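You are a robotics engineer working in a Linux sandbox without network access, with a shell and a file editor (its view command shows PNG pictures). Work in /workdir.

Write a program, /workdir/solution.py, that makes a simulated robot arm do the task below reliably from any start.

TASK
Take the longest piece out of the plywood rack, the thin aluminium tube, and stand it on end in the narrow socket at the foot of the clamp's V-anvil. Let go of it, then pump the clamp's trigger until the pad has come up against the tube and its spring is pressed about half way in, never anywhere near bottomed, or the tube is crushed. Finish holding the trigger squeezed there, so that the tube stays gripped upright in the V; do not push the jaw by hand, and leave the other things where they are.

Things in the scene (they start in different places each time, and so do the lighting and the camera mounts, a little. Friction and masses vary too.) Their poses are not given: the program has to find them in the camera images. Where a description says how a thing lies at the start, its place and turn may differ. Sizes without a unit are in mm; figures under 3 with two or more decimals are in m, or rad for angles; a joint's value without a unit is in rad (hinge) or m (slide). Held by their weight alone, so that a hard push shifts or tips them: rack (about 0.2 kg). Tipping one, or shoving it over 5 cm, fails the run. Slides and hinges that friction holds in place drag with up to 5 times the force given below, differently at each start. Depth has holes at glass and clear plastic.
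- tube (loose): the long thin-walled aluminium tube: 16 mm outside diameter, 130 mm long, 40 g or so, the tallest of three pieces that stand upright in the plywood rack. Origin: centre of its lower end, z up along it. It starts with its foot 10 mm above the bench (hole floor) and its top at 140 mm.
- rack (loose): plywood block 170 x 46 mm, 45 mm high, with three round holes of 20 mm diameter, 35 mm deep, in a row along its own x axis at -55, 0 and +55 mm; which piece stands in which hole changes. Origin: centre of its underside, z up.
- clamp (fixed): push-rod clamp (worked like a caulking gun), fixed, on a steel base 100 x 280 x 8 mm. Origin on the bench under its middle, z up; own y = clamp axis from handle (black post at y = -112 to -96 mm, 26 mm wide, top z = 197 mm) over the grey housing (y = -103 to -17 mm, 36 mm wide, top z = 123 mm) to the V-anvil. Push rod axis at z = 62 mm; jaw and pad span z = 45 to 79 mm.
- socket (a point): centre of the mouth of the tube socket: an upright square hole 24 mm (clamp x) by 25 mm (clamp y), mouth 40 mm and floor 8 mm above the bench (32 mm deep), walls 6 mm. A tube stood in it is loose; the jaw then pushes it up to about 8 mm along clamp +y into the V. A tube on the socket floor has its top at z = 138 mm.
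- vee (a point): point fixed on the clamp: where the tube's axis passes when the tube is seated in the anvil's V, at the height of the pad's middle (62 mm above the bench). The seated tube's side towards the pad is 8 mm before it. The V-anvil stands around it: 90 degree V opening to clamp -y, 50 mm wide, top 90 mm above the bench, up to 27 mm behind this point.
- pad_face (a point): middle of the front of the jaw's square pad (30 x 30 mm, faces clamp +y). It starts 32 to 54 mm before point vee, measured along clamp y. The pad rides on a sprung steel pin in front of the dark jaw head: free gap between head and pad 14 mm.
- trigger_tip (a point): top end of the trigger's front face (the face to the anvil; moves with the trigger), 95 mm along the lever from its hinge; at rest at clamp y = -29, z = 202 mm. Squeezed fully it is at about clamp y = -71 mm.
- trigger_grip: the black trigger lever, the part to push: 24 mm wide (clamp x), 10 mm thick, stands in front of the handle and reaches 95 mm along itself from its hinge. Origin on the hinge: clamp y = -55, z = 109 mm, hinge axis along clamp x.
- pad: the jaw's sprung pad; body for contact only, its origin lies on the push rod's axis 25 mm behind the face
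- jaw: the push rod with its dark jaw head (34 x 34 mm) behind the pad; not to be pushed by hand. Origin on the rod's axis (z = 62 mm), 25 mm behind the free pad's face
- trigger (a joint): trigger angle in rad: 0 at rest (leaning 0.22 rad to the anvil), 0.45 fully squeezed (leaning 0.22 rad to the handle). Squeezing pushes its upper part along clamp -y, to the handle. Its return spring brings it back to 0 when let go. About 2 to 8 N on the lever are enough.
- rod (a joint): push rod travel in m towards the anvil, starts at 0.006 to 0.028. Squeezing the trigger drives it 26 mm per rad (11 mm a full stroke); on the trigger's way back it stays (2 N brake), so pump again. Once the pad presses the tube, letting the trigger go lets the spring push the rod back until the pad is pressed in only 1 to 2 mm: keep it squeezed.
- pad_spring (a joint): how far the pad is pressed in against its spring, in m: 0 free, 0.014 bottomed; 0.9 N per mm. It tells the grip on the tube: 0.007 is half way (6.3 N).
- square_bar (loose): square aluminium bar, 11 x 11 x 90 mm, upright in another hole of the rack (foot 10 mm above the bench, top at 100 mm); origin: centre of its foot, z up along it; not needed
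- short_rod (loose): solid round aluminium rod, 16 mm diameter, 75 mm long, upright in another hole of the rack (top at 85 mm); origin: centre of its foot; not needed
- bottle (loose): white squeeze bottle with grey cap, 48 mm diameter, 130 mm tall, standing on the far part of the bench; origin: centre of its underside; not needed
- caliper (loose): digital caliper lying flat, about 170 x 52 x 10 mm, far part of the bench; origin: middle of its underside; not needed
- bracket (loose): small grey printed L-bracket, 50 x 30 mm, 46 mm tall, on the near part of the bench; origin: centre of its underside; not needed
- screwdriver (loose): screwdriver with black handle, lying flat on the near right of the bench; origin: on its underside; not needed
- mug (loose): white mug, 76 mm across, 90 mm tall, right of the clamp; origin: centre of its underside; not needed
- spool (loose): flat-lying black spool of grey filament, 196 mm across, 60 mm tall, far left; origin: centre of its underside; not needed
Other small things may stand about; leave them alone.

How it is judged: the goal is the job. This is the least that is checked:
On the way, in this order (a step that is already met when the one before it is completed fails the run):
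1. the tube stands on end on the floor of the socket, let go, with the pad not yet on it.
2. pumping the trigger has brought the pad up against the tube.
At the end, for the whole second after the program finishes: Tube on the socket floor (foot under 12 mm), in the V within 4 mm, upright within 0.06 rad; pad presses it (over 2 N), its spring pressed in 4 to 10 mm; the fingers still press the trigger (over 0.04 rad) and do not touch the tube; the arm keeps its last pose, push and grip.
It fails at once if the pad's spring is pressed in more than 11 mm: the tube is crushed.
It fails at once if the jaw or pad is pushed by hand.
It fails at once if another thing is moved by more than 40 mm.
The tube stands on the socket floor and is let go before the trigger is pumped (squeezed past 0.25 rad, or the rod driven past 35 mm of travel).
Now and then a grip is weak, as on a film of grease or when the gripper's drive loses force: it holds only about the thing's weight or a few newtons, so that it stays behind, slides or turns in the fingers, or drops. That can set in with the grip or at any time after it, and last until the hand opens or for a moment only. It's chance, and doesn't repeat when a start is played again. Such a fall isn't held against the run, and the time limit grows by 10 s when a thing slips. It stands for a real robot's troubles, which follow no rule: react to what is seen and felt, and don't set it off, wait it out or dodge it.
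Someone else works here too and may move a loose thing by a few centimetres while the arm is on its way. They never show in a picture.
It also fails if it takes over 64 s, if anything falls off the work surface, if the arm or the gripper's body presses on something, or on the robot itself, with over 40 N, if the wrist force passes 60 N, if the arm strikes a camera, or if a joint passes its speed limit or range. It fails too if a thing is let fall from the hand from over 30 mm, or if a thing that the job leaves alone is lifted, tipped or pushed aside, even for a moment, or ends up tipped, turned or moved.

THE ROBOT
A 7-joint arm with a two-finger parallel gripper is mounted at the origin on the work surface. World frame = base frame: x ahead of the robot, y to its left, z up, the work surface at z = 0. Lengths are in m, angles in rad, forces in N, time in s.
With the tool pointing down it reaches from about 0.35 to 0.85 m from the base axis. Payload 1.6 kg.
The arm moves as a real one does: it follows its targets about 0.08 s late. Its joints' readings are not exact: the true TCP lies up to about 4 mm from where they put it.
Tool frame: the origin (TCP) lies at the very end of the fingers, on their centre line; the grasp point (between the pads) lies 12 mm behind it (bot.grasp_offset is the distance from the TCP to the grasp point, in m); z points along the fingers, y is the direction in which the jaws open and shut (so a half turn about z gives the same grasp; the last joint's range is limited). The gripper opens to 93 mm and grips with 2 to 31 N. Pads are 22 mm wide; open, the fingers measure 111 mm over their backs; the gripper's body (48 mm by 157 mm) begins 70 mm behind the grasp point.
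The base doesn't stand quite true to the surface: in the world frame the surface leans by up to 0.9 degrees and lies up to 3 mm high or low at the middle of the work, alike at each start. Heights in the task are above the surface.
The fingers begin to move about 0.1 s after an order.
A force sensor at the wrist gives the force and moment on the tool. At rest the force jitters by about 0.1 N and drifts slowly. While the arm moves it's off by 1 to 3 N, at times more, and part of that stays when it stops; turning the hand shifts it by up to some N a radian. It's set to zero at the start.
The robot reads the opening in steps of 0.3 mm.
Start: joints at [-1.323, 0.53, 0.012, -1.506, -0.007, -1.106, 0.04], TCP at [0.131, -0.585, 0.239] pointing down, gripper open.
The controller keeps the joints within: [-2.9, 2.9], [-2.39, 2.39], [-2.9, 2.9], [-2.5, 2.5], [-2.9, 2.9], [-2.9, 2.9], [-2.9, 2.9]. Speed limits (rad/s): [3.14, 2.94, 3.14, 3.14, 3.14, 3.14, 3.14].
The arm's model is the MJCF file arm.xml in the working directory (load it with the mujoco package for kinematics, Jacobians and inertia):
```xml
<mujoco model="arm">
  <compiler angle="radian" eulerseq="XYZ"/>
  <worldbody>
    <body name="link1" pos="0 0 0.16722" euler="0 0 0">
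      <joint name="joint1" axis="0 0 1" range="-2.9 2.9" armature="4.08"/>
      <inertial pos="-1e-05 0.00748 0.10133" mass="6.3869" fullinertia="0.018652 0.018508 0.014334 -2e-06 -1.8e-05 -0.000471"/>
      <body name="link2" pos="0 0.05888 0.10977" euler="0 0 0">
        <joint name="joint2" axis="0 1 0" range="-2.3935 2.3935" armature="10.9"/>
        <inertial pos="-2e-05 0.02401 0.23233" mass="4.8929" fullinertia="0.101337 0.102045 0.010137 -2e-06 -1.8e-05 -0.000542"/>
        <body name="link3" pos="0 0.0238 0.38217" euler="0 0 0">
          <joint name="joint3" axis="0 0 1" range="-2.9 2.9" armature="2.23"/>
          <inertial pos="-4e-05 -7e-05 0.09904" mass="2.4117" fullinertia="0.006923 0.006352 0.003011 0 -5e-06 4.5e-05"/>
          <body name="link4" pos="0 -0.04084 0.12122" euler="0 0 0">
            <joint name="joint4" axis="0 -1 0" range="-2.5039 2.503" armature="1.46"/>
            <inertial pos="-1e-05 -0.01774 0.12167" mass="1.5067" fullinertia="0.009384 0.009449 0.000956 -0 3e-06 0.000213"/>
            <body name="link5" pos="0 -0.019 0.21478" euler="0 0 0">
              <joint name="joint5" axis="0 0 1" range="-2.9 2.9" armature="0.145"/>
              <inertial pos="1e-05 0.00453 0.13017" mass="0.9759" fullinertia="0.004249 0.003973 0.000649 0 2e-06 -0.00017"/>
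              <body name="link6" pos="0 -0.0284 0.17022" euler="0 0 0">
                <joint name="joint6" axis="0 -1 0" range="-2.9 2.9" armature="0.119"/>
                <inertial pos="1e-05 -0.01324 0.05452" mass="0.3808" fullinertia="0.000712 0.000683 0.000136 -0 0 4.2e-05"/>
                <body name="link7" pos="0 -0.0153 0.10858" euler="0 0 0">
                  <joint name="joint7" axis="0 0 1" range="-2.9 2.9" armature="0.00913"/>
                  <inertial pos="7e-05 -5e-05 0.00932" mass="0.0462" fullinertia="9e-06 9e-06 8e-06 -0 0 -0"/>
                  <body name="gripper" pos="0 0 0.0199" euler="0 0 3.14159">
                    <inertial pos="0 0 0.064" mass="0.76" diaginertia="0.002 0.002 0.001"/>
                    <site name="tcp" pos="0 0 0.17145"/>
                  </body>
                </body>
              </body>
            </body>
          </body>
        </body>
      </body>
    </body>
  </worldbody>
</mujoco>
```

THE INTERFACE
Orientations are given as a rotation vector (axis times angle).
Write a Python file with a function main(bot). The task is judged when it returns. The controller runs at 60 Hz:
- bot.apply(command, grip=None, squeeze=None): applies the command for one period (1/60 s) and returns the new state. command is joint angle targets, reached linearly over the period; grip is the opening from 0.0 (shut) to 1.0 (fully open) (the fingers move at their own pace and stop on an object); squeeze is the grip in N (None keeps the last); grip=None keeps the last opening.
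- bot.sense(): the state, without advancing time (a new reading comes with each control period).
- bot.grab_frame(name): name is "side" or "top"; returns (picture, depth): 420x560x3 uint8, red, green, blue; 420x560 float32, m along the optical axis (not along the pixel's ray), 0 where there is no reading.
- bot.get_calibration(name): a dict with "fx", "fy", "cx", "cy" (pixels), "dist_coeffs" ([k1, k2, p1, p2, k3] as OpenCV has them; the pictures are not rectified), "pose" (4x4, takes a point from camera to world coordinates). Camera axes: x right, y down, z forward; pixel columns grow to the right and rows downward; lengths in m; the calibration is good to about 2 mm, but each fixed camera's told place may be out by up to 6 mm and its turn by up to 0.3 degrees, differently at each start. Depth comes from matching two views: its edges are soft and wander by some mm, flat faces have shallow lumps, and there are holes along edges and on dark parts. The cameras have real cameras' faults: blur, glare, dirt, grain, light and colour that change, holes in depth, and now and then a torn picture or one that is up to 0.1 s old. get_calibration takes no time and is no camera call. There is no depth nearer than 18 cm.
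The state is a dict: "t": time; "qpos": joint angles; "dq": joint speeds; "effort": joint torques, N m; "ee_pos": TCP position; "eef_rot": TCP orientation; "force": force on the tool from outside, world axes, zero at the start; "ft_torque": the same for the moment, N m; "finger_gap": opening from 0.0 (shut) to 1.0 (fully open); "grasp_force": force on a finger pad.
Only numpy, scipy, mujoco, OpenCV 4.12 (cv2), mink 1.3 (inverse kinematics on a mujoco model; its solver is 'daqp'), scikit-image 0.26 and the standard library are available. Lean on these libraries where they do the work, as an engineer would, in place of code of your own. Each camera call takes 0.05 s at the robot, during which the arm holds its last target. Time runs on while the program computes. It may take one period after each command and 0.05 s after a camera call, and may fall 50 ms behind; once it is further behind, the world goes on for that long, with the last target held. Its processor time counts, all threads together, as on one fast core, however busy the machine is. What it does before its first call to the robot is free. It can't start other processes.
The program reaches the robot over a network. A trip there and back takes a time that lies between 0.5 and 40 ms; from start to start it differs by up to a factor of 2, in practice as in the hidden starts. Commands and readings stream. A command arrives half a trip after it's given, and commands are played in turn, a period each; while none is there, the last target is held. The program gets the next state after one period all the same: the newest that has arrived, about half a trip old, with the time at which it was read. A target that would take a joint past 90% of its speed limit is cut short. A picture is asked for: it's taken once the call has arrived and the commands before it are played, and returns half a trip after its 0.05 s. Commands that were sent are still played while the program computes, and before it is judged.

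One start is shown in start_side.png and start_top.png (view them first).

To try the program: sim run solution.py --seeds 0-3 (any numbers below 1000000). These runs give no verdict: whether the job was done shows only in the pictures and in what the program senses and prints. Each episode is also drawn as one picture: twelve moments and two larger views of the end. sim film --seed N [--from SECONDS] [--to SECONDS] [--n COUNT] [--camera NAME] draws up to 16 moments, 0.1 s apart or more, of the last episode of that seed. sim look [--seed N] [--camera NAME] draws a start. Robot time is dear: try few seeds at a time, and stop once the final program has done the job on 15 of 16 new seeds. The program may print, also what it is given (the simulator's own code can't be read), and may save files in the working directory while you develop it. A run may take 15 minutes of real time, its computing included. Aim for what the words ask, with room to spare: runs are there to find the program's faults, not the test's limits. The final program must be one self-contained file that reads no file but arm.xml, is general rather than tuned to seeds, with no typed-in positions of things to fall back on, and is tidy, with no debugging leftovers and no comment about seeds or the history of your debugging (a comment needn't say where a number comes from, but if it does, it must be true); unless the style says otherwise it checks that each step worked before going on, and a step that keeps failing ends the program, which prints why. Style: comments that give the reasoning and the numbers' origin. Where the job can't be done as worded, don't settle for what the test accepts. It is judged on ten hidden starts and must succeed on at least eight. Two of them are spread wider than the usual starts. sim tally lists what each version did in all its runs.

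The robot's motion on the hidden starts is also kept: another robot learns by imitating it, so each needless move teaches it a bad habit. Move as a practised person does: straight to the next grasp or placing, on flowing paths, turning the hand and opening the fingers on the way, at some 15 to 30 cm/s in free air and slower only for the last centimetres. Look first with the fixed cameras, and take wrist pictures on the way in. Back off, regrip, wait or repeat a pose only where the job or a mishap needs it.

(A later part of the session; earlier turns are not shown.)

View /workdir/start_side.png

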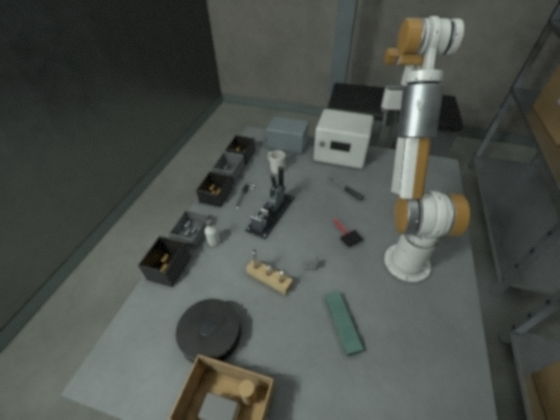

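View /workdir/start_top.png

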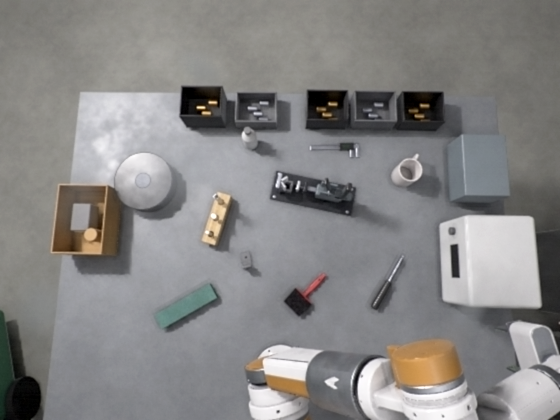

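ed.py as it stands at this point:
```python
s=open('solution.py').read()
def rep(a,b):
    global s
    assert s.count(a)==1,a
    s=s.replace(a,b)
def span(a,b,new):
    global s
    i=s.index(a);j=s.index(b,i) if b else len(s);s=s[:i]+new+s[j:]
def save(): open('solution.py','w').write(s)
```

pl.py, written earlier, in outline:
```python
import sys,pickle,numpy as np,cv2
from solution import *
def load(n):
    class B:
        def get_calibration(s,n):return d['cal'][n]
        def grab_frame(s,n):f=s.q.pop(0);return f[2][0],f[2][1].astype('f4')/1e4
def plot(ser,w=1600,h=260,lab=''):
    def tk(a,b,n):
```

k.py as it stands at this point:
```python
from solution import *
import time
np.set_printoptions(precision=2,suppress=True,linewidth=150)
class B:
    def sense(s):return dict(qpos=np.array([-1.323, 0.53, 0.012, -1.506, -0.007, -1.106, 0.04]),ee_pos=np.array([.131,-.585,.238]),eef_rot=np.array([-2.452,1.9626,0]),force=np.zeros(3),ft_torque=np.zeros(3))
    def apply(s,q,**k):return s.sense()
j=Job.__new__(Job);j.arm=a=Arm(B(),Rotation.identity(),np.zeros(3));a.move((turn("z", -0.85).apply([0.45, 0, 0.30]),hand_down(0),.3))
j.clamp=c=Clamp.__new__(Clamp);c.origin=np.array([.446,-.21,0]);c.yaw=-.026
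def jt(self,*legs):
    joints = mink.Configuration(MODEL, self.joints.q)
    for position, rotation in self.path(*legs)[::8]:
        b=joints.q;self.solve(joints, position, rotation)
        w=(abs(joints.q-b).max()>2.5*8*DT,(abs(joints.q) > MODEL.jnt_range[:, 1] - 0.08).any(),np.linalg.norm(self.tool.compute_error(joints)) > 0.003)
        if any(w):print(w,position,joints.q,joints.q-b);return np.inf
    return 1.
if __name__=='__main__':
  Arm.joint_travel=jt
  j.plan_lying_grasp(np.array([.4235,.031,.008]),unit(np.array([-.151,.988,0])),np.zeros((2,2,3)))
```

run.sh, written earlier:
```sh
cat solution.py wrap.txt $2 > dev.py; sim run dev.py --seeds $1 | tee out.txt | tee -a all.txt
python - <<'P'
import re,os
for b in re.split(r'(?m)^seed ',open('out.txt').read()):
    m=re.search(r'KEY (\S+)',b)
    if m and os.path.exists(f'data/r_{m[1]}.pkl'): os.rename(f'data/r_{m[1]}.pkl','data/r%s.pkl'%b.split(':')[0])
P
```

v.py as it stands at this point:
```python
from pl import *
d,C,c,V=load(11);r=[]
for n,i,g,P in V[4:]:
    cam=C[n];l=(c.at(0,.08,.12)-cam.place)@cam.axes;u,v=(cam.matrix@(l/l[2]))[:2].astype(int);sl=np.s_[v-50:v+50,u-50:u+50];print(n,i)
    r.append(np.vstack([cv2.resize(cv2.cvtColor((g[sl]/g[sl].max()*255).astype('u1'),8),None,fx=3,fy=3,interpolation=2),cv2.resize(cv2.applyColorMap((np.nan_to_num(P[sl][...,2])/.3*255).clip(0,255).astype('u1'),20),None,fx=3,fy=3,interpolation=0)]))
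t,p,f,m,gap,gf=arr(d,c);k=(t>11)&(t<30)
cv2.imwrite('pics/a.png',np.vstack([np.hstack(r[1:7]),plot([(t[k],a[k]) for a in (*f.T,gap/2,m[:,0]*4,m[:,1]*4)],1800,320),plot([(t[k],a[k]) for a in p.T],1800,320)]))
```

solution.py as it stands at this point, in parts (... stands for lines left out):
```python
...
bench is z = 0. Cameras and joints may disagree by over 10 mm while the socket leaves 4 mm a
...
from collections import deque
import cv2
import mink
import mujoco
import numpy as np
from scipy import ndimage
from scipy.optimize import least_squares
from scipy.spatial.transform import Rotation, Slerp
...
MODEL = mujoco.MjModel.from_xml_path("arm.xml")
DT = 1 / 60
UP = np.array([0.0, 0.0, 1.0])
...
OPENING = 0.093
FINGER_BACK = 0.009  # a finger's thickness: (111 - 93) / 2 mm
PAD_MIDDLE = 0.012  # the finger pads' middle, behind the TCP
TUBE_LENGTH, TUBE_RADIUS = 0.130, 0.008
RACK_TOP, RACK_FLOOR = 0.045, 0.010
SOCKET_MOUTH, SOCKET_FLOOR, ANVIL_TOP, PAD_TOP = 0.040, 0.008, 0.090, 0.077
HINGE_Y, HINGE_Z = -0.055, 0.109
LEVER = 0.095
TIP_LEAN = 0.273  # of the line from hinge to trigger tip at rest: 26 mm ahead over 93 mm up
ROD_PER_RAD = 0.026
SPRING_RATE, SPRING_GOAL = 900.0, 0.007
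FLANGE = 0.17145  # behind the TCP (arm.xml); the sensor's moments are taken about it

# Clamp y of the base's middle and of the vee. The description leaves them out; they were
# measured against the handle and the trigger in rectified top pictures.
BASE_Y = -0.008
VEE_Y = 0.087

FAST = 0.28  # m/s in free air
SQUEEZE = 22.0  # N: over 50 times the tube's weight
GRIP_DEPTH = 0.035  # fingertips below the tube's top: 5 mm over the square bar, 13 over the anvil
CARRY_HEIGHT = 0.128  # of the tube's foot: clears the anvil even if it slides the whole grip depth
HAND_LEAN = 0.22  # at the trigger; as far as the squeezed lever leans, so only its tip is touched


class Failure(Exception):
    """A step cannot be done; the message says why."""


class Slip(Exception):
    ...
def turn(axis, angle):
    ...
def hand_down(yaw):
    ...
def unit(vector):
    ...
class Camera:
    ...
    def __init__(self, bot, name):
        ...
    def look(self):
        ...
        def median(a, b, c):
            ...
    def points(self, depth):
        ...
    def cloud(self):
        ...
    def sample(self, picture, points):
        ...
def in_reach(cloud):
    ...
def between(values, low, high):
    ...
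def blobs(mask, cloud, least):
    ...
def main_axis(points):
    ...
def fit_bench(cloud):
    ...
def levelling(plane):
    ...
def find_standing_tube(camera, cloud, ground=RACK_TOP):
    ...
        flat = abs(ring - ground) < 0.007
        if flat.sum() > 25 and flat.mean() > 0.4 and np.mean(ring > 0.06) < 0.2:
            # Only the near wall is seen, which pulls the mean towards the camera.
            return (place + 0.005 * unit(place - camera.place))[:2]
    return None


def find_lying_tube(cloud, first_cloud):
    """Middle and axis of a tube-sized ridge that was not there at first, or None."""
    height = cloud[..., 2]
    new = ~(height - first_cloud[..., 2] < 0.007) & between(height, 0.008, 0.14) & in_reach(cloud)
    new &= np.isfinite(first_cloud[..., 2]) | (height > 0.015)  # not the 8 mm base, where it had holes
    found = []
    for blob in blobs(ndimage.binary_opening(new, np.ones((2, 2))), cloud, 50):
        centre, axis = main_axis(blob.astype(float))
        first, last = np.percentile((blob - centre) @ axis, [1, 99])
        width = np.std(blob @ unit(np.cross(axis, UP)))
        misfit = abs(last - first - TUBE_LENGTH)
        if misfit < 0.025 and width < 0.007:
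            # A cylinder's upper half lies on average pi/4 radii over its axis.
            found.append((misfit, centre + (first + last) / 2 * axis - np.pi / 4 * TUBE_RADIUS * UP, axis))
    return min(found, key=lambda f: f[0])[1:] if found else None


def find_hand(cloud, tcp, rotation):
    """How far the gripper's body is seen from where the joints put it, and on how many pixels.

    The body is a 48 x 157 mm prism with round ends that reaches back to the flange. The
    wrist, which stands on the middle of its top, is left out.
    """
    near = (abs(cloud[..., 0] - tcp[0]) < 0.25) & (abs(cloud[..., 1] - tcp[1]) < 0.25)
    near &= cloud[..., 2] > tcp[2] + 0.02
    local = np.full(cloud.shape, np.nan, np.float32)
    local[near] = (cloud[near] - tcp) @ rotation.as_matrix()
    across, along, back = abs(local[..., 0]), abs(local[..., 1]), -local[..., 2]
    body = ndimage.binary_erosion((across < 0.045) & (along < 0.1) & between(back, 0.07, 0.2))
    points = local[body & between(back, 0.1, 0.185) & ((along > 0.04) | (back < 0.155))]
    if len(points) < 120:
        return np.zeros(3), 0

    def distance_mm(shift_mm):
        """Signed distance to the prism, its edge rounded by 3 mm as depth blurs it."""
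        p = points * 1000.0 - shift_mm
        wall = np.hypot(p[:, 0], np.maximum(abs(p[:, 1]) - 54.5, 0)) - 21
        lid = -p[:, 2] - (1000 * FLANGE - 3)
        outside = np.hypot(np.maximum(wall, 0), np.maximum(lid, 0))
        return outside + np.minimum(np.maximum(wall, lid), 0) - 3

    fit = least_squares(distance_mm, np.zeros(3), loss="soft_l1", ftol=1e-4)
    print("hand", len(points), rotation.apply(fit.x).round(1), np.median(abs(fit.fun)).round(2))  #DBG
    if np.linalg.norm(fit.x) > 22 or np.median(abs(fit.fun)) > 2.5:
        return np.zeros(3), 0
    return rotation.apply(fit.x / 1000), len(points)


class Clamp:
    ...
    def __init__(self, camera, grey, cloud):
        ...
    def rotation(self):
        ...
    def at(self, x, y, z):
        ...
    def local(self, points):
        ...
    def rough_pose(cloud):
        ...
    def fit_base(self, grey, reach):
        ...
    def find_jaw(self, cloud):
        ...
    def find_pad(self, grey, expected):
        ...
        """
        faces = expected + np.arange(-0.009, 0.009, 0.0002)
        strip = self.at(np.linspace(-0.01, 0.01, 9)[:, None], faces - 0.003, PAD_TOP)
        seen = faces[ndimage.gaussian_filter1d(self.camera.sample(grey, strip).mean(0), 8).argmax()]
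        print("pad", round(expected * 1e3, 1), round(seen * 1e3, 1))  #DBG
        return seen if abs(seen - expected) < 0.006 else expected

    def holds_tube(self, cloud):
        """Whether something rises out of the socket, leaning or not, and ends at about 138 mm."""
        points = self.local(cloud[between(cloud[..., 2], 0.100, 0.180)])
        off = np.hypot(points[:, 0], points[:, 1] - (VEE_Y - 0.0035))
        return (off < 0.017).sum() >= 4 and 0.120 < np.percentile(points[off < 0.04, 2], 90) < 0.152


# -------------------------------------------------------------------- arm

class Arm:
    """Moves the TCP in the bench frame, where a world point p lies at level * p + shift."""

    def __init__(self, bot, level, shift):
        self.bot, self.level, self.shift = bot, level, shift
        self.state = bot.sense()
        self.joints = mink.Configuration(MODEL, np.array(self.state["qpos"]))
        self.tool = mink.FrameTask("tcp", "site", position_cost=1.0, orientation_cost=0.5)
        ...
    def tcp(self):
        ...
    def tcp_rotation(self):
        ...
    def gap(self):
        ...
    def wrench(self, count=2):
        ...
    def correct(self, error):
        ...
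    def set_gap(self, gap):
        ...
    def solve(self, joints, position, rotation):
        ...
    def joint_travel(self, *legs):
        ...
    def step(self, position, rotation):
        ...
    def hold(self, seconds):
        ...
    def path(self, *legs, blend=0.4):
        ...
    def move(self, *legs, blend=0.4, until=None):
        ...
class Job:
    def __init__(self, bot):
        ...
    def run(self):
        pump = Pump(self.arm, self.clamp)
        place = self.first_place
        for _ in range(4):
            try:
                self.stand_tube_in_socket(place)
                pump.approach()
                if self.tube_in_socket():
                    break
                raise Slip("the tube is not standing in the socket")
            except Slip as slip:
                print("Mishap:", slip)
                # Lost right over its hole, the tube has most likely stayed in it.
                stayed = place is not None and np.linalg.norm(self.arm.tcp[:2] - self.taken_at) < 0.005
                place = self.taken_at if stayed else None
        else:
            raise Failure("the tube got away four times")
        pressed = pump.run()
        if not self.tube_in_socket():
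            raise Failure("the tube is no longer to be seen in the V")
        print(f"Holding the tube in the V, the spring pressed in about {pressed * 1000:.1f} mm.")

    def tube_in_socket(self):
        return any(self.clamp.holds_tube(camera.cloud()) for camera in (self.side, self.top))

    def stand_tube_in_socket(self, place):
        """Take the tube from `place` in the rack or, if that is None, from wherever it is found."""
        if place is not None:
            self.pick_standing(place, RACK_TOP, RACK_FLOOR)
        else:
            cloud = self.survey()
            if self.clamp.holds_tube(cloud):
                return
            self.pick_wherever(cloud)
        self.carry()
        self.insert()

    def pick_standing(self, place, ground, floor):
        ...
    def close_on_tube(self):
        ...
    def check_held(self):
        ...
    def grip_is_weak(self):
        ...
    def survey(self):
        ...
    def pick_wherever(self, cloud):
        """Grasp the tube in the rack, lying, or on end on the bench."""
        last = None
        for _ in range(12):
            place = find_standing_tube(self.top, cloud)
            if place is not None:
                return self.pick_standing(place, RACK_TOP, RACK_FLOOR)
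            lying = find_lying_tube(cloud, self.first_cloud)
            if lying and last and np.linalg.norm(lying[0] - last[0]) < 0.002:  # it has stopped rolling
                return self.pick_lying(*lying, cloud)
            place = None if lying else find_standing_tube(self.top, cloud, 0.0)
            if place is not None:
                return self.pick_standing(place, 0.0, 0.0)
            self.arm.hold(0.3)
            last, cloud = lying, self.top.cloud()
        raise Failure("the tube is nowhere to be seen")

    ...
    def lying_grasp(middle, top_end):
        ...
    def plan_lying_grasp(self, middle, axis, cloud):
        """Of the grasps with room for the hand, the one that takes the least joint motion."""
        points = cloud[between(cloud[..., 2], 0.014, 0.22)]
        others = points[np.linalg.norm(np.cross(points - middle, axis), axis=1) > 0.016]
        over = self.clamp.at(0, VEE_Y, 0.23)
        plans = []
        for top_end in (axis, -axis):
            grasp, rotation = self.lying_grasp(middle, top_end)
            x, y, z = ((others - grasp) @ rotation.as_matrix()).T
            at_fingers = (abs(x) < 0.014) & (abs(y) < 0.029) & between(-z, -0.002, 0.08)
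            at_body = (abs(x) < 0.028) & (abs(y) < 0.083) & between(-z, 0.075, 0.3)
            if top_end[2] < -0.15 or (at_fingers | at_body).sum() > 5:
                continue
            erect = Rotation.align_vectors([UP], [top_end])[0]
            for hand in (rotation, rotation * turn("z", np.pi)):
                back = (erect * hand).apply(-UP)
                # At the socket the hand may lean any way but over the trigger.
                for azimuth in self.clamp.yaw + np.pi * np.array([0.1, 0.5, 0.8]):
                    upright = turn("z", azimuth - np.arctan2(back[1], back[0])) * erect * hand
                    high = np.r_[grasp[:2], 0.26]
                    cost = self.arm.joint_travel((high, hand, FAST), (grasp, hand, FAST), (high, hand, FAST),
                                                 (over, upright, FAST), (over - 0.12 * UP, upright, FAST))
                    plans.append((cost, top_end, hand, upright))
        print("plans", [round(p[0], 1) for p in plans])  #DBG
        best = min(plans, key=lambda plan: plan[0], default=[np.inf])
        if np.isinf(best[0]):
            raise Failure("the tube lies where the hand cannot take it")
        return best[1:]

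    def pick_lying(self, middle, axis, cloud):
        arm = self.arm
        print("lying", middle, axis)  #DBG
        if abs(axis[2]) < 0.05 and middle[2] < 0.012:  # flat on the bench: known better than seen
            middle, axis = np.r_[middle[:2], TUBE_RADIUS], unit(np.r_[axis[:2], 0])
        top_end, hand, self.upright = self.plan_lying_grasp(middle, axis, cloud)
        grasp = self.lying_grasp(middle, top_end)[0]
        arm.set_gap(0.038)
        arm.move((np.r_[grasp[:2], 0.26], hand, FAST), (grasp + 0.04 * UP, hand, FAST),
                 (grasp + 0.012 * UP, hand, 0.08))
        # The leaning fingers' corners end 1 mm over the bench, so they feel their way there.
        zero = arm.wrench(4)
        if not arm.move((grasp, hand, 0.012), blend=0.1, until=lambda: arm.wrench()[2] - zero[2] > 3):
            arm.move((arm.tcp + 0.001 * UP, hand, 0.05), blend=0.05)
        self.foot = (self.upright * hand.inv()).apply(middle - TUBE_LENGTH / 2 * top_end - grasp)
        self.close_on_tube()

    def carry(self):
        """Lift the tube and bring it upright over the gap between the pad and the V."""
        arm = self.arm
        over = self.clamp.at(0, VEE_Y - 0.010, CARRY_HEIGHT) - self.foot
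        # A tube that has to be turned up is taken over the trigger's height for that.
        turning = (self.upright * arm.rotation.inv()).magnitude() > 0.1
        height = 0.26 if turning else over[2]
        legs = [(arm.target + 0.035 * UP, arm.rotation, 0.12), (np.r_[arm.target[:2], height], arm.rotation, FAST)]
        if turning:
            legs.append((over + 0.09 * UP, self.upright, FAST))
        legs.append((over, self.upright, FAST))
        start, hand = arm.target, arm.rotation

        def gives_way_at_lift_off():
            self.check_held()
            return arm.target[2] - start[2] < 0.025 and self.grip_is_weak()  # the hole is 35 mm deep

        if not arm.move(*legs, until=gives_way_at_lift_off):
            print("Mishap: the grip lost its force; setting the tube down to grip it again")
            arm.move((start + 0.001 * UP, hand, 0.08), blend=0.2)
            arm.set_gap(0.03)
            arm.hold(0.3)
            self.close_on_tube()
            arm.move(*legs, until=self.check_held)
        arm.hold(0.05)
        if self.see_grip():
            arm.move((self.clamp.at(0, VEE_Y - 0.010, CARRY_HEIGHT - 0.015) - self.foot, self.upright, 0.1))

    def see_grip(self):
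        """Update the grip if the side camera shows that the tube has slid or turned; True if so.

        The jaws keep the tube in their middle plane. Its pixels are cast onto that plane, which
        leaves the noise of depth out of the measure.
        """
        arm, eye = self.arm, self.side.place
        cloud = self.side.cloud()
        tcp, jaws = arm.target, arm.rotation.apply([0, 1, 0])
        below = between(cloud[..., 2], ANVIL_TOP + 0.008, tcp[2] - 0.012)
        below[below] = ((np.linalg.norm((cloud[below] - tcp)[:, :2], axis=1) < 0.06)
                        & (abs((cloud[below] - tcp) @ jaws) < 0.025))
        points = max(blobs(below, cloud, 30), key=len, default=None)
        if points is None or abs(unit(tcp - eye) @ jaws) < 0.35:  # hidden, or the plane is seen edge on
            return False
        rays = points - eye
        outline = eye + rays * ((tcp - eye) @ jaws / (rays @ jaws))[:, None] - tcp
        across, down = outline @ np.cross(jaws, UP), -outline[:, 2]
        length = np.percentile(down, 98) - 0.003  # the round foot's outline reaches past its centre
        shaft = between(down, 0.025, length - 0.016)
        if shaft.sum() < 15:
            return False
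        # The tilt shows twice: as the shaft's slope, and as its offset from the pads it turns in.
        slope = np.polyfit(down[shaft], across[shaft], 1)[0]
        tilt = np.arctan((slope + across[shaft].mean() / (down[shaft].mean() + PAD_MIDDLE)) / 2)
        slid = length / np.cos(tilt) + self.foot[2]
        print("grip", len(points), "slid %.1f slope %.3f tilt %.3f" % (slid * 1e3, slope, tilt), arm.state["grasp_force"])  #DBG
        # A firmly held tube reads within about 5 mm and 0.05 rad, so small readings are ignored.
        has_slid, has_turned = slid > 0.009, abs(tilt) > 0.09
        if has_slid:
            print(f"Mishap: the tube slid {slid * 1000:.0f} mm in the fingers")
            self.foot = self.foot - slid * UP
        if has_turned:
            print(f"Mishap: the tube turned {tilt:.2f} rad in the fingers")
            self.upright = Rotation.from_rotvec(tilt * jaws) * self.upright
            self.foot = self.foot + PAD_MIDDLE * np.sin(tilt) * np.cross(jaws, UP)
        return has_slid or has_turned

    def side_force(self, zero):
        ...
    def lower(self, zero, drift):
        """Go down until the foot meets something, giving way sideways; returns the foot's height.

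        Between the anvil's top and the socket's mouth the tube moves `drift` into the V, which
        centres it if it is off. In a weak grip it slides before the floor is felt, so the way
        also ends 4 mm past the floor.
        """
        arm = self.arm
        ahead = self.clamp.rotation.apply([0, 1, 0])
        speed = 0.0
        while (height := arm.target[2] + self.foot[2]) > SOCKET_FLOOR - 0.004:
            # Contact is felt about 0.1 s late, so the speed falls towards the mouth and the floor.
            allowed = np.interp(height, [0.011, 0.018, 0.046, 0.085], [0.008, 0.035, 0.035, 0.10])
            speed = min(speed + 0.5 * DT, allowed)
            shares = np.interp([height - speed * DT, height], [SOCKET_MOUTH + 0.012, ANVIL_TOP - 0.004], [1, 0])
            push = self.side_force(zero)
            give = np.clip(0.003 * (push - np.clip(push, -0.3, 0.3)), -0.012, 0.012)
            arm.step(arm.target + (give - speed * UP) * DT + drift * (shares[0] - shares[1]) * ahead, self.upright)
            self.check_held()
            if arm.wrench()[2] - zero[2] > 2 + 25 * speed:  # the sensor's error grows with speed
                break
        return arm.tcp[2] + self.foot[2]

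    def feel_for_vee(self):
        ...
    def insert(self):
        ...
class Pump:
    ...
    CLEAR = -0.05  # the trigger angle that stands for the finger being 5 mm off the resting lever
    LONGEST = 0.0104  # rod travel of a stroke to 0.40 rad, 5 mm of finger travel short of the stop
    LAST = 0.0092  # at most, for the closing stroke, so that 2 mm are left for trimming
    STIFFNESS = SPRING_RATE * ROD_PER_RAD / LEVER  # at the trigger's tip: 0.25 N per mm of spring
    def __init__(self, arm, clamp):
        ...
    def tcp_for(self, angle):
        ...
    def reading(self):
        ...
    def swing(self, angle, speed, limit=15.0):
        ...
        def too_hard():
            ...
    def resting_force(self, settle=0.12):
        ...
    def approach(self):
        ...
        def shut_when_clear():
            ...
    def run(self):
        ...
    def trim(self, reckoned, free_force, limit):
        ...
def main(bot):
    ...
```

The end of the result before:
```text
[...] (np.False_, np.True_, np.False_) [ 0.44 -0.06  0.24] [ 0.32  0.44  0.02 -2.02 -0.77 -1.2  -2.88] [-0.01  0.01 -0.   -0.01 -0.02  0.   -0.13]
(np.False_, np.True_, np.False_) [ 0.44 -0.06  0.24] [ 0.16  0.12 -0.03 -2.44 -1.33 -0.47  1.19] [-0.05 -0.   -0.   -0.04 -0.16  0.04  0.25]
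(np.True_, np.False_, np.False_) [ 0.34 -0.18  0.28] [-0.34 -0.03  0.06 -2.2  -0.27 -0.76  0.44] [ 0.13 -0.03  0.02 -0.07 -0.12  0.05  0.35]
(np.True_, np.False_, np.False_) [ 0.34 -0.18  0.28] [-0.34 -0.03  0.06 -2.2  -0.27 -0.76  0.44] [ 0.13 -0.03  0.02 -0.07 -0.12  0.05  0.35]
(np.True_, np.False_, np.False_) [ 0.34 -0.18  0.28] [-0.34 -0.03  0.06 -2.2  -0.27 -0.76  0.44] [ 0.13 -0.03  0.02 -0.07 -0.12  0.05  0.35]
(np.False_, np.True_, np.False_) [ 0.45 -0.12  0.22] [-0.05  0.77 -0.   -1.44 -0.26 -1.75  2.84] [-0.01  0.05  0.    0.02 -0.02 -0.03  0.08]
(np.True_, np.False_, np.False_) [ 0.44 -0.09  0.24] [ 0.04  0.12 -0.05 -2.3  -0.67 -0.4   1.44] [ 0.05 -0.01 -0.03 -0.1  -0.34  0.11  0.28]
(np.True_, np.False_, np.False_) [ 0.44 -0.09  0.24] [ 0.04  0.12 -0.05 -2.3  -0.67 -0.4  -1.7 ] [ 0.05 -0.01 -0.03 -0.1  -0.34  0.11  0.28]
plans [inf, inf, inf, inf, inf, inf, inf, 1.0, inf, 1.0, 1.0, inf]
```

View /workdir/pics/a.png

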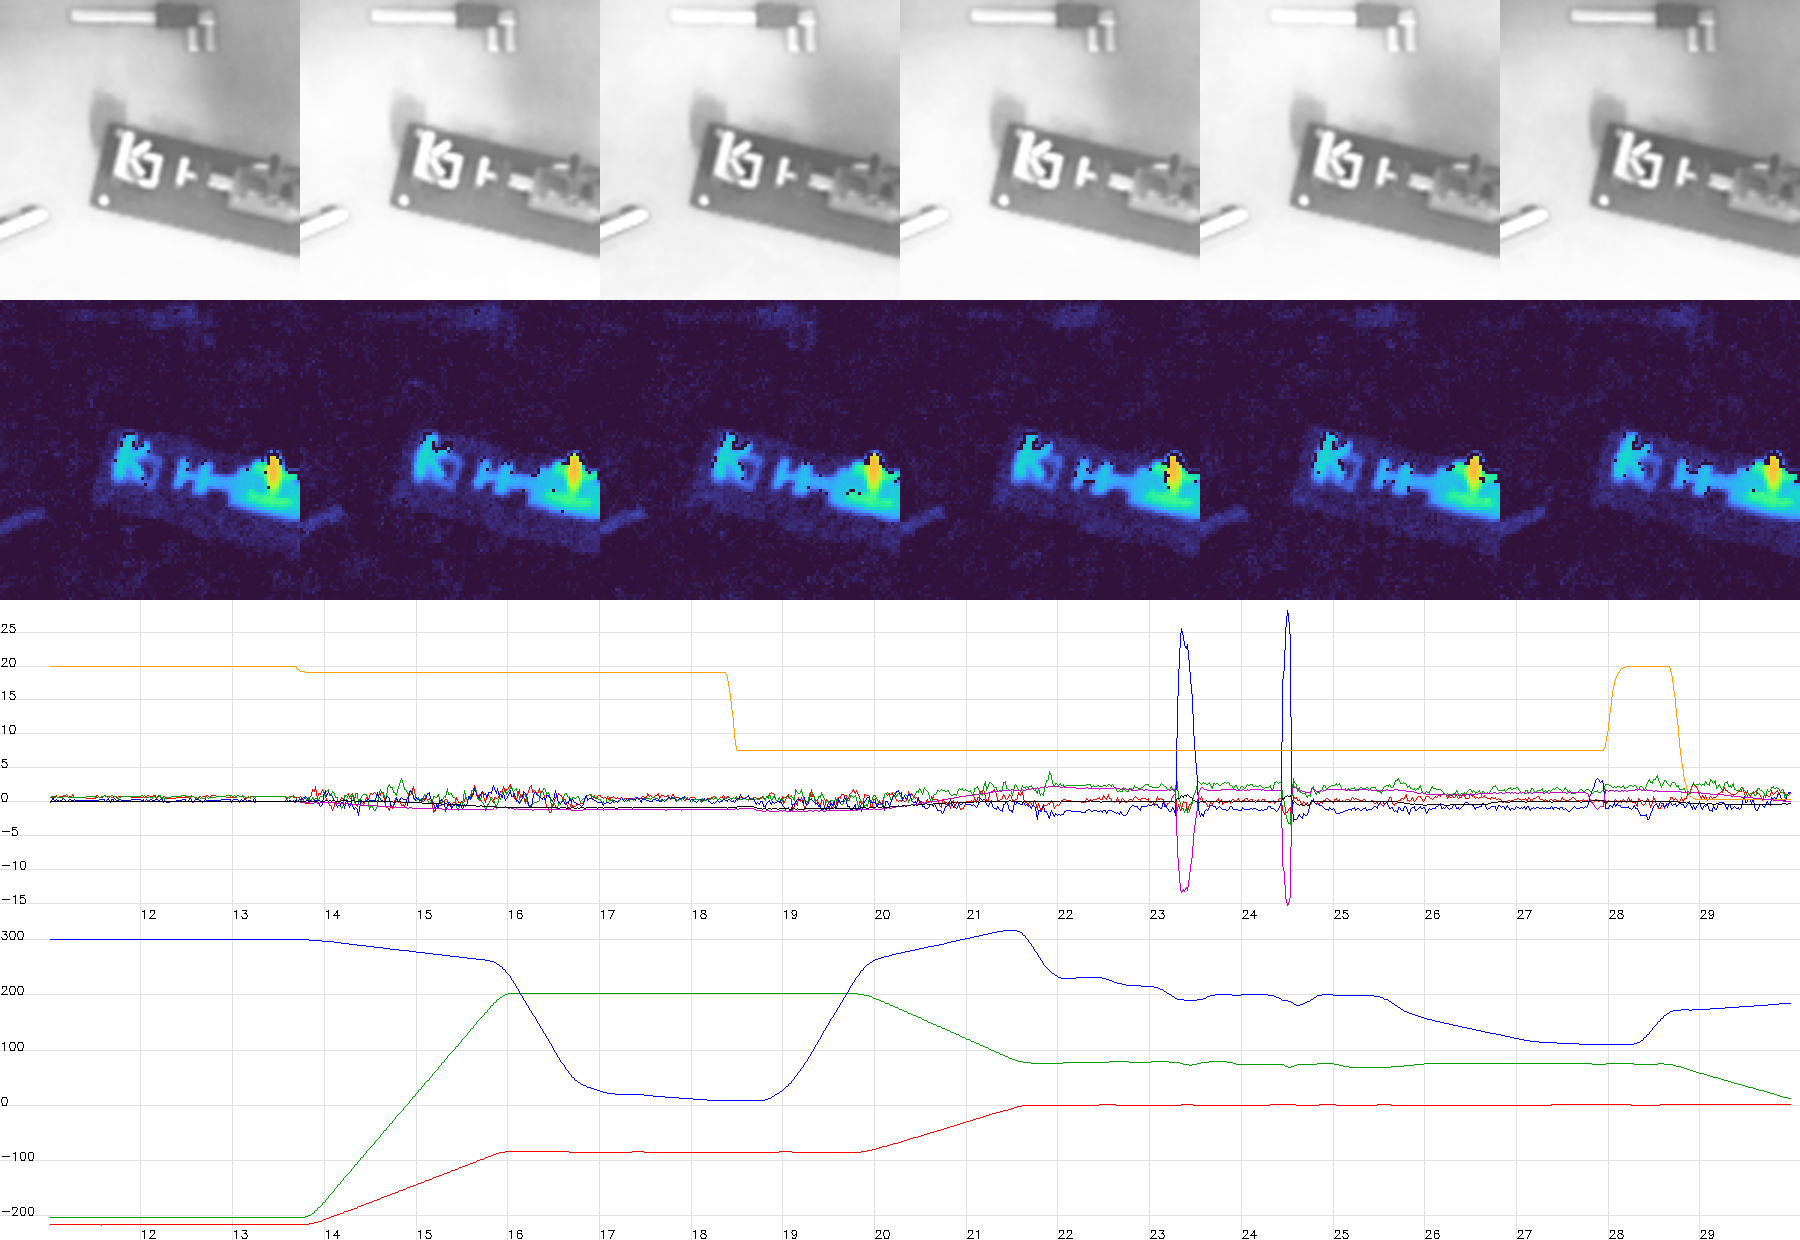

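```bash
cd /workdir; cat > edit.py <<'E'
from ed import *
span("def find_lying_tube","def find_hand",'''def find_lying_tube(cloud, first_cloud):
    """Middle and axis of a tube-sized ridge that was not there at first, or None."""
    # A lying tube is only 5 pixels wide, so holes count as no change and the noise is smoothed.
    rise = np.nan_to_num(cloud[..., 2] - first_cloud[..., 2]).clip(-0.005, 2 * TUBE_RADIUS)
    new = (cv2.GaussianBlur(rise, (0, 0), 0.8) > 0.0055) & between(cloud[..., 2], 0.003, 0.14)
    found = []
    for blob in blobs(new & in_reach(cloud), cloud, 50):
        centre, axis = main_axis(blob.astype(float))
        first, last = np.percentile((blob - centre) @ axis, [1, 99])
        width = np.std(blob @ unit(np.cross(axis, UP)))
        misfit = abs(last - first - TUBE_LENGTH)
        print("ridge", len(blob), centre.round(4), round(last - first, 4), round(width, 4))  #DBG
        if misfit < 0.025 and width < 0.007:
            # The blurred ridge lies on average about half a radius over the axis.
            found.append((misfit, centre + (first + last) / 2 * axis - TUBE_RADIUS / 2 * UP, axis))
    return min(found, key=lambda f: f[0])[1:] if found else None


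''')
rep('''class Arm:
''','''def turning_legs(start, start_rotation, end, end_rotation):
    """Legs for a large turn of the hand: straighten up, turn about the vertical, lean again.

    That keeps the wrist off its singularity, and the turn never goes round the back of joint 7.
    """
    jaws = np.array([rotation.apply([0, -1, 0]) for rotation in (start_rotation, end_rotation)])
    first, last = np.arctan2(-jaws[:, 0], jaws[:, 1])
    legs = [(start + way * (end - start), hand_down(first + turned * (last - first)), 0.22)
            for way, turned in ((0.25, 0.1), (0.5, 0.5), (0.75, 0.9))]
    return legs + [(end, end_rotation, 0.22)]


class Arm:
''')
span("                    high = np.r_[grasp[:2], 0.26]","                    plans.append",'''                    cost = arm.joint_travel(
                        *turning_legs(arm.target, arm.rotation, high, hand), (grasp, hand, FAST), (high, hand, FAST),
                        *turning_legs(high, hand, over, upright), (self.clamp.at(0, VEE_Y, 0.11), upright, FAST))
''')
rep("        over = self.clamp.at(0, VEE_Y, 0.23)\n","        arm, over = self.arm, self.clamp.at(0, VEE_Y, TURN_HEIGHT)\n")
rep("            erect = Rotation","            high = np.r_[grasp[:2], TURN_HEIGHT]\n            erect = Rotation")
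rep("HAND_LEAN = 0.22 ","TURN_HEIGHT = 0.29  # of the TCP while a lying tube is turned up: its foot swings over the trigger\nHAND_LEAN = 0.22 ")
rep("np.array([0.1, 0.5, 0.8])","np.array([0.15, 0.5])")
rep("the hand may lean any way but over the trigger.","the hand leans away from the trigger, straight or slantwise.")
rep('''        arm.move((np.r_[grasp[:2], 0.26], hand, FAST), (grasp + 0.04 * UP, hand, FAST),
                 (grasp + 0.012 * UP, hand, 0.08))''','''        arm.move(*turning_legs(arm.target, arm.rotation, np.r_[grasp[:2], TURN_HEIGHT], hand),
                 (grasp + 0.04 * UP, hand, FAST), (grasp + 0.008 * UP, hand, 0.08))''')
span("        # A tube that has to be turned up","        def gives_way",'''        start, hand = arm.target, arm.rotation
        was_lying = (self.upright * hand.inv()).magnitude() > 0.1
        high = np.r_[start[:2], TURN_HEIGHT if was_lying else over[2]]
        legs = [(start + 0.035 * UP, hand, 0.12), (high, hand, FAST)]
        if was_lying:
            legs += turning_legs(high, hand, np.r_[over[:2], TURN_HEIGHT], self.upright)
        legs.append((over, self.upright, FAST))

''')
rep("        if self.see_grip():","        if not was_lying and self.see_grip():  # a leaning hand hides too much of the tube")
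rep("if points is None or abs(unit(tcp - eye) @ jaws) < 0.35:  # hidden, or the plane is seen edge on","if points is None:")
rep("last[0]) < 0.002:","last[0]) < 0.003:")
rep("[0.011, 0.018, 0.046, 0.085], [0.008, 0.035, 0.035, 0.10]","[0.011, 0.018, 0.046, 0.11], [0.008, 0.035, 0.04, 0.10]")
save()
E
python edit.py; cat > v.py <<'E'
from pl import *
for s in(11,12,13):
  d,C,c,V=load(s)
  for n,i,g,P in V[4:]:
    if n=='top':print(s,i,find_lying_tube(P,V[0][3]),c.holds_tube(P))
  if s==11: cv2.imwrite('pics/a.png',cv2.resize(V[-1][2][140:260,220:400],None,fx=5,fy=5,interpolation=2))
E
python v.py; cat > k2.py <<'E'
from k import *
g=np.random.default_rng(0)
for i in range(14):
    m=np.r_[g.uniform(.38,.7),g.uniform(-.05,.35),.008];t=g.uniform(0,3.14);c.origin=np.r_[g.uniform(.44,.62),g.uniform(-.23,0),0];c.yaw=g.uniform(-.3,.3)
    if i==0:m[:2]=.4235,.031;t=1.72;c.origin[:2]=.446,-.21
    print(m,round(t,1),end=' ');t0=time.time()
    try:j.plan_lying_grasp(m,np.r_[np.cos(t),np.sin(t),0],np.zeros((2,2,3)))
    except Failure:print('FAIL')
print(time.time()-t0)
E
python k2.py | sed 's/np.float64//g'
```

View /workdir/pics/a.png

```text
ridge 187 [0.5089 0.0583 0.0128] 0.1265 0.0051
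11 515 (array([0.5085794 , 0.05912221, 0.00879425]), array([-0.42026141,  0.90708245, -0.02412008])) False
ridge 193 [0.5073 0.0628 0.0114] 0.1279 0.0053
11 533 (array([0.50877988, 0.05970588, 0.00739606]), array([-0.41934587,  0.90782354, -0.0023363 ])) False
ridge 161 [0.5105 0.0577 0.0125] 0.1249 0.0053
11 551 (array([0.51054757, 0.05760161, 0.00845817]), array([-0.40501806,  0.91417482, -0.01564485])) False
ridge 64 [ 0.555  -0.6335  0.0618] 0.1216 0.0007
ridge 192 [0.5094 0.0576 0.0125] 0.1276 0.0052
11 569 (array([0.50976086, 0.05681221, 0.00850749]), array([-0.41223604,  0.91042597, -0.03443832])) False
ridge 84 [ 0.5549 -0.6274  0.0591] 0.117 0.0006
ridge 173 [0.5092 0.057  0.0121] 0.1269 0.0048
11 587 (array([0.50908857, 0.05721733, 0.00812293]), array([-0.41464483,  0.90992226, -0.01054229])) False
ridge 203 [0.5084 0.0587 0.0123] 0.1305 0.0053
11 605 (array([0.50937081, 0.05655838, 0.00828566]), array([-4.17747548e-01,  9.08563138e-01,  9.80762575e-05])) False
ridge 185 [0.5087 0.058  0.012 ] 0.1277 0.0048
11 623 (array([0.50923287, 0.05675639, 0.00801258]), array([-0.41450804,  0.90999172, -0.00990751])) False
ridge 184 [0.5086 0.0591 0.0122] 0.1285 0.0049
ridge 59 [ 0.5242 -0.2525  0.053 ] 0.1 0.0044
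11 641 (array([0.50899868, 0.05817241, 0.0082184 ]), array([-0.4242213 ,  0.90533159, -0.02027321])) False
ridge 187 [0.5088 0.0601 0.0117] 0.1281 0.0051
11 659 (array([0.50893225, 0.05971466, 0.00769735]), array([-0.40913501,  0.9122537 , -0.02004299])) False
ridge 213 [ 0.5906 -0.1397  0.0625] 0.1299 0.0109
11 1967 None False
ridge 206 [ 0.5893 -0.1401  0.0625] 0.1352 0.0102
ridge 71 [ 0.5551 -0.6279  0.0543] 0.1145 0.0006
11 1985 (array([ 0.55512974, -0.6258509 ,  0.05391123]), array([-0.0101388 , -0.48485689, -0.87453474])) False
ridge 192 [ 0.591  -0.1409  0.0621] 0.1317 0.0116
11 2003 None False
ridge 200 [ 0.5889 -0.138   0.0625] 0.1265 0.0113
11 2063 None False
ridge 195 [0.5025 0.1359 0.0114] 0.1267 0.0049
12 559 (array([0.50241587, 0.13516637, 0.00744807]), array([-0.14949391, -0.98875982,  0.00236358])) False
ridge 208 [0.5024 0.1357 0.0115] 0.1266 0.0053
12 577 (array([0.50229067, 0.13509599, 0.007499  ]), array([-0.13072708, -0.99141331,  0.00317637])) False
ridge 52 [0.5284 0.6746 0.0439] 0.0791 0.0077
ridge 50 [ 0.4816 -0.1284  0.0451] 0.068 0.0039
12 1509 None True
ridge 135 [ 0.4872 -0.1112  0.0603] 0.132 0.0137
ridge 52 [ 0.4761 -0.1455  0.0627] 0.0676 0.0121
12 1593 None True
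ridge 220 [ 0.4827 -0.1056  0.066 ] 0.1333 0.0127
12 1908 None True
ridge 191 [0.4227 0.0326 0.0129] 0.1287 0.0049
13 499 (array([0.42314993, 0.02970155, 0.00888936]), array([-0.14573546,  0.9893217 , -0.00193553])) False
ridge 203 [0.4239 0.029  0.0127] 0.1317 0.0051
13 517 (array([0.42364113, 0.03096955, 0.00870678]), array([-1.34185521e-01,  9.90956220e-01, -1.29684752e-04])) False
ridge 193 [0.4234 0.0302 0.0126] 0.1277 0.0049
13 535 (array([0.42349615, 0.02978738, 0.00861839]), array([-0.14596602,  0.98928783,  0.00187148])) False
ridge 178 [0.4229 0.0327 0.0129] 0.1245 0.0047
13 595 (array([0.42316698, 0.0310131 , 0.00889016]), array([-0.14652583,  0.98919484,  0.00487285])) False
[0.42 0.03 0.01] 1.7 plans [(9.8), inf, inf, inf, (7.4), inf, (6.8), (7.3)]
[0.57 0.24 0.01] 1.7 plans [inf, (8.5), (9.7), (9.7), inf, (7.1), (7.9), (6.2)]
[ 0.65 -0.04  0.01] 2.3 plans [inf, (12.0), (9.7), (10.9), inf, (8.1), (8.7), (8.3)]
[0.48 0.12 0.01] 0.1 plans [inf, (7.5), inf, inf, inf, inf, inf, inf]
[0.58 0.1  0.01] 3.1 plans [inf, inf, inf, inf, (8.6), (7.7), inf, inf]
[0.6  0.11 0.01] 0.4 plans [inf, (8.3), inf, inf, inf, inf, inf, inf]
[0.54 0.31 0.01] 2.9 plans [inf, (13.2), inf, inf, inf, (8.1), (9.3), (8.5)]
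[0.57 0.09 0.01] 1.2 plans [(8.5), (7.9), (9.7), (10.7), (8.3), (8.2), (6.9), (6.8)]
[0.41 0.28 0.01] 2.5 plans [inf, (10.8), inf, inf, inf, (7.3), (8.2), (7.1)]
[0.49 0.01 0.01] 1.4 plans [inf, (8.2), (9.7), (10.0), inf, (7.3), (7.5), (6.3)]
[0.51 0.03 0.01] 0.3 plans [(7.8), (7.4), inf, inf, inf, inf, inf, inf]
[0.44 0.33 0.01] 1.1 plans [inf, inf, inf, inf, inf, inf, inf, inf]
FAIL
[0.52 0.33 0.01] 1.6 plans [(9.1), (9.1), (10.1), (11.5), (8.3), (8.9), (7.1), (7.7)]
[0.68 0.13 0.01] 2.4 plans [inf, (11.0), (9.2), (10.5), inf, (8.7), (8.8), (8.7)]
0.45110058784484863
[ WARN:0@1.149] global loadsave.cpp:1063 imwrite_ Unsupported depth image for selected encoder is fallbacked to CV_8U.
```

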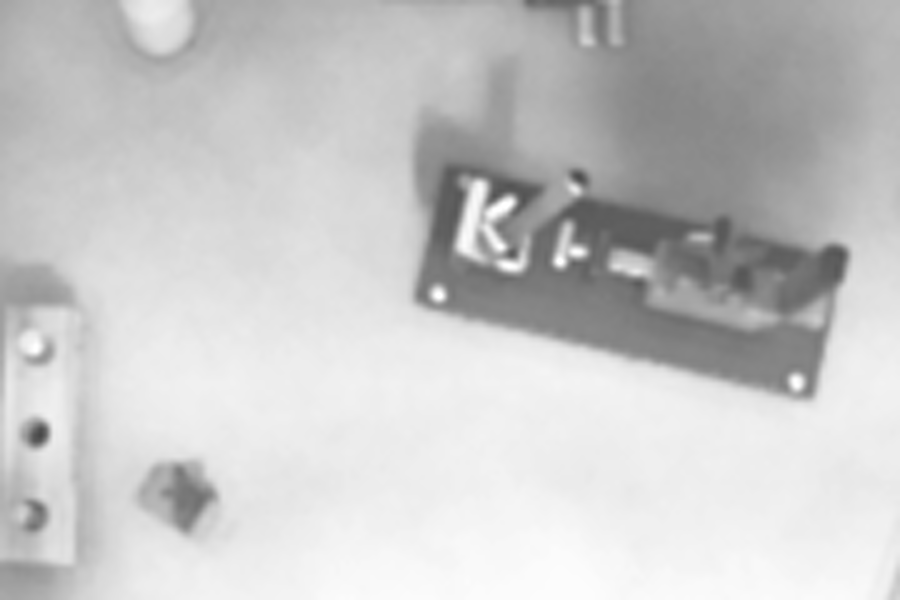

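```bash
cd /workdir; cat > edit.py <<'E'
from ed import *
rep("blobs(new & in_reach(cloud), cloud, 50)","blobs(new & in_reach(cloud), cloud, 100)")
rep("if misfit < 0.025 and width < 0.007:","if misfit < 0.025 and 0.003 < width < 0.007:  # a 16 mm strip has a deviation of 4.6 mm")
span('        print("ridge"','        if misfit','')
span("    def holds_tube","# -------------------------------------------------------------------- arm",'''    def tube_top(self, cloud):
        """The top of a tube that rises out of the socket, leaning or not; None if there is none."""
        near = np.linalg.norm(cloud[..., :2] - self.at(0, SOCKET_Y, 0)[:2], axis=-1) < 0.065
        blob = max(blobs(near & between(cloud[..., 2], 0.102, 0.180), cloud, 10), key=len, default=None)
        if blob is None:
            return None
        top = np.percentile(blob[:, 2], 90)  # 138 mm on the floor, 170 on the rim
        return blob[blob[:, 2] > top - 0.010].mean(0) if 0.115 < top < 0.152 else None


''')
rep("VEE_Y = 0.087\n","VEE_Y = 0.087\nSOCKET_Y = VEE_Y - 0.0035  # the tube has 9 mm of play, from 8 mm before the vee\n")
span("                if self.tube_in_socket():","            except Slip",'''                top = self.tube_top()
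                if top is not None and not self.stands_upright(top):
                    print("Mishap: the tube leans in the socket")
                    self.straighten(top)
                    pump.approach()
                    top = self.tube_top()
                if self.stands_upright(top):
                    break
                raise Slip("the tube is not standing in the socket")
''')
rep("if not self.tube_in_socket():","if not self.stands_upright(self.tube_top()):")
span("    def tube_in_socket","    def stand_tube",'''    def tube_top(self):
        tops = (self.clamp.tube_top(camera.cloud()) for camera in (self.side, self.top))
        top = next((top for top in tops if top is not None), None)
        print("top", None if top is None else (self.clamp.local(top) * 1e3).round(1))  #DBG
        return top

    def stands_upright(self, top):
        """On its end the tube's top is within 6 mm of the socket's axis; tipped against the rim, about 30."""
        return top is not None and np.linalg.norm((top - self.clamp.at(0, SOCKET_Y, 0))[:2]) < 0.017

    def straighten(self, top):
        """Take a leaning tube's top loosely between the fingers and walk it over the socket."""
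        arm, clamp = self.arm, self.clamp
        x, y, _ = clamp.local(top) - [0, SOCKET_Y, 0]
        hand = hand_down(clamp.yaw + np.arctan2(x, abs(y)))  # jaws along the lean, which is away from the V
        arm.move((np.r_[top[:2], 0.18], hand, 0.2))
        arm.set_gap(0.04)
        arm.move((np.r_[top[:2], 0.115], hand, 0.08))
        arm.set_gap(0.022)
        arm.move((clamp.at(0, SOCKET_Y, 0.120), hand, 0.05))
        arm.set_gap(0.04)
        arm.hold(0.2)

''')
rep("if self.clamp.holds_tube(cloud):","if self.clamp.tube_top(cloud) is not None:")
rep("np.array([0.15, 0.5])","np.array([0.15, 0.5, 0.7])")
# body clearance while straightening: the hand leans so that its near end passes over the trigger
rep('''        hand = hand_down(clamp.yaw + np.arctan2(x, abs(y)))  # jaws along the lean, which is away from the V
''','''        # The jaws open along the lean, which is away from the V. The hand tips towards the
        # anvil, which keeps its body 2 cm off the trigger.
        hand = clamp.rotation * turn("x", -0.3) * hand_down(np.arctan2(x, abs(y)))
''')
rep("arm.set_gap(0.022)","arm.set_gap(0.028)")
save()
E
python edit.py; python k2.py | grep -c FAIL
cat > f_lean.txt <<'E'
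_in=Job.insert
def _ins(s):
    arm,c=s.arm,s.clamp
    arm.move((arm.target+c.rotation.apply([.003,-.008,0]),s.upright,.1));arm.hold(.2)
    _in(s)
    arm.move((c.at(0,SOCKET_Y,.118),hand_down(c.yaw+.8),.1));arm.set_gap(.026)
    arm.move((c.at(.016,SOCKET_Y-.016,.118),arm.rotation,.03));arm.set_gap(.07);arm.hold(.8)
Job.insert=_ins
E
bash run.sh 14-14 f_lean.txt | grep -v -e stroke -e " pad "; bash run.sh 11-11 f_drop.txt | grep -v -e stroke -e " pad ";bash run.sh 13-13 f_drop.txt | grep -v -e stroke -e " pad "
```

```text
1
seed 14: ran (33.81 s, 0.28 s of it while the program computed)
  peaks (forces smoothed over 0.04 s; joint_speed as a share of its limit): {'wrist_N': 21.01, 'joint_speed': 0.31}
  printed:
    tube [0.37383482 0.21706247] [0.37575939 0.20973641] clamp [ 0.62452149 -0.04333462  0.        ] 0.25602086998014084
    hand 340 [ 0.1  6.2 -3.2] 1.16
    hand 197 [-0.2 10.4 -1.6] 0.93
    again [-0.3 -1. ]
    grip 57 slid -3.4 slope 0.049 tilt 0.006 21.997773349285126
    foot at [ 3.3 76.  40.2]
    Mishap: the tube's foot caught 40 mm above the bench
    foot at [ 1.4 82.6  8.5]
    top [ 17.8  71.  129.8]
    Mishap: the tube leans in the socket
    top [ -0.7  85.6 136.5]
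    angle 0.317 felt 7.4 reckoned 7.0
    top [  1.4  86.7 128.9]
    Holding the tube in the V, the spring pressed in about 7.2 mm.
    KEY 0.34564 T 31.1583
seed 14 drawn, picture: /workdir/pics/film_28_14.png
1 run
seed 11: ran (35.12 s, 0.49 s of it while the program computed)
  peaks (forces smoothed over 0.04 s; joint_speed as a share of its limit): {'wrist_N': 7.15, 'joint_speed': 0.31}
  printed:
    tube [0.44845329 0.19677189] [0.45903384 0.19564416] clamp [ 0.55758942 -0.19377344  0.        ] -0.24795793933461516
    hand 494 [-7.9  3.8 -0.7] 1.01
    hand 222 [-3.7  4.2 -0.7] 1.06
    again [-0.8  1.2]
    Mishap: the tube slid out of the fingers
    lying [0.50878712 0.05884304 0.00797564] [-0.40550273  0.91400756 -0.0125583 ]
    plans [inf, np.float64(6.6), np.float64(7.2), np.float64(7.5), np.float64(6.4), np.float64(6.9)]
    foot at [ 0.1 84.1  9. ]
    top [ -4.6  91.1 136.1]
    angle 0.295 felt 6.9 reckoned 7.0
    top [ -2.   88.1 133.8]
    Holding the tube in the V, the spring pressed in about 6.9 mm.
    KEY 0.32767 T 32.475
seed 11 drawn, picture: /workdir/pics/film_29_11.png
1 run
seed 13: ran (36.68 s, 0.23 s of it while the program computed)
  peaks (forces smoothed over 0.04 s; joint_speed as a share of its limit): {'wrist_N': 3.73, 'joint_speed': 0.9}
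  printed:
    tube [0.39696815 0.19160397] [0.40053229 0.18532821] clamp [ 0.44633385 -0.210947    0.        ] -0.025966162032573067
    hand 392 [-3.6  8.3 -0.3] 1.02
    hand 186 [2.1 6.5 0.5] 1.1
    again [0.1 0.4]
    Mishap: the tube slid out of the fingers
    lying [0.42364464 0.03096856 0.00865324] [-1.34185164e-01  9.90956266e-01 -1.41477809e-04]
    plans [inf, np.float64(9.9), inf, inf, inf, inf]
    foot at [ 0.1 83.6  8.1]
    top [ -3.8  89.  135.1]
    angle 0.292 felt 6.1 reckoned 7.0
    top [ -1.2  89.1 128.7]
    Holding the tube in the V, the spring pressed in about 6.6 mm.
    KEY 0.34042 T 34.05
seed 13 drawn, picture: /workdir/pics/film_30_13.png
1 run
```

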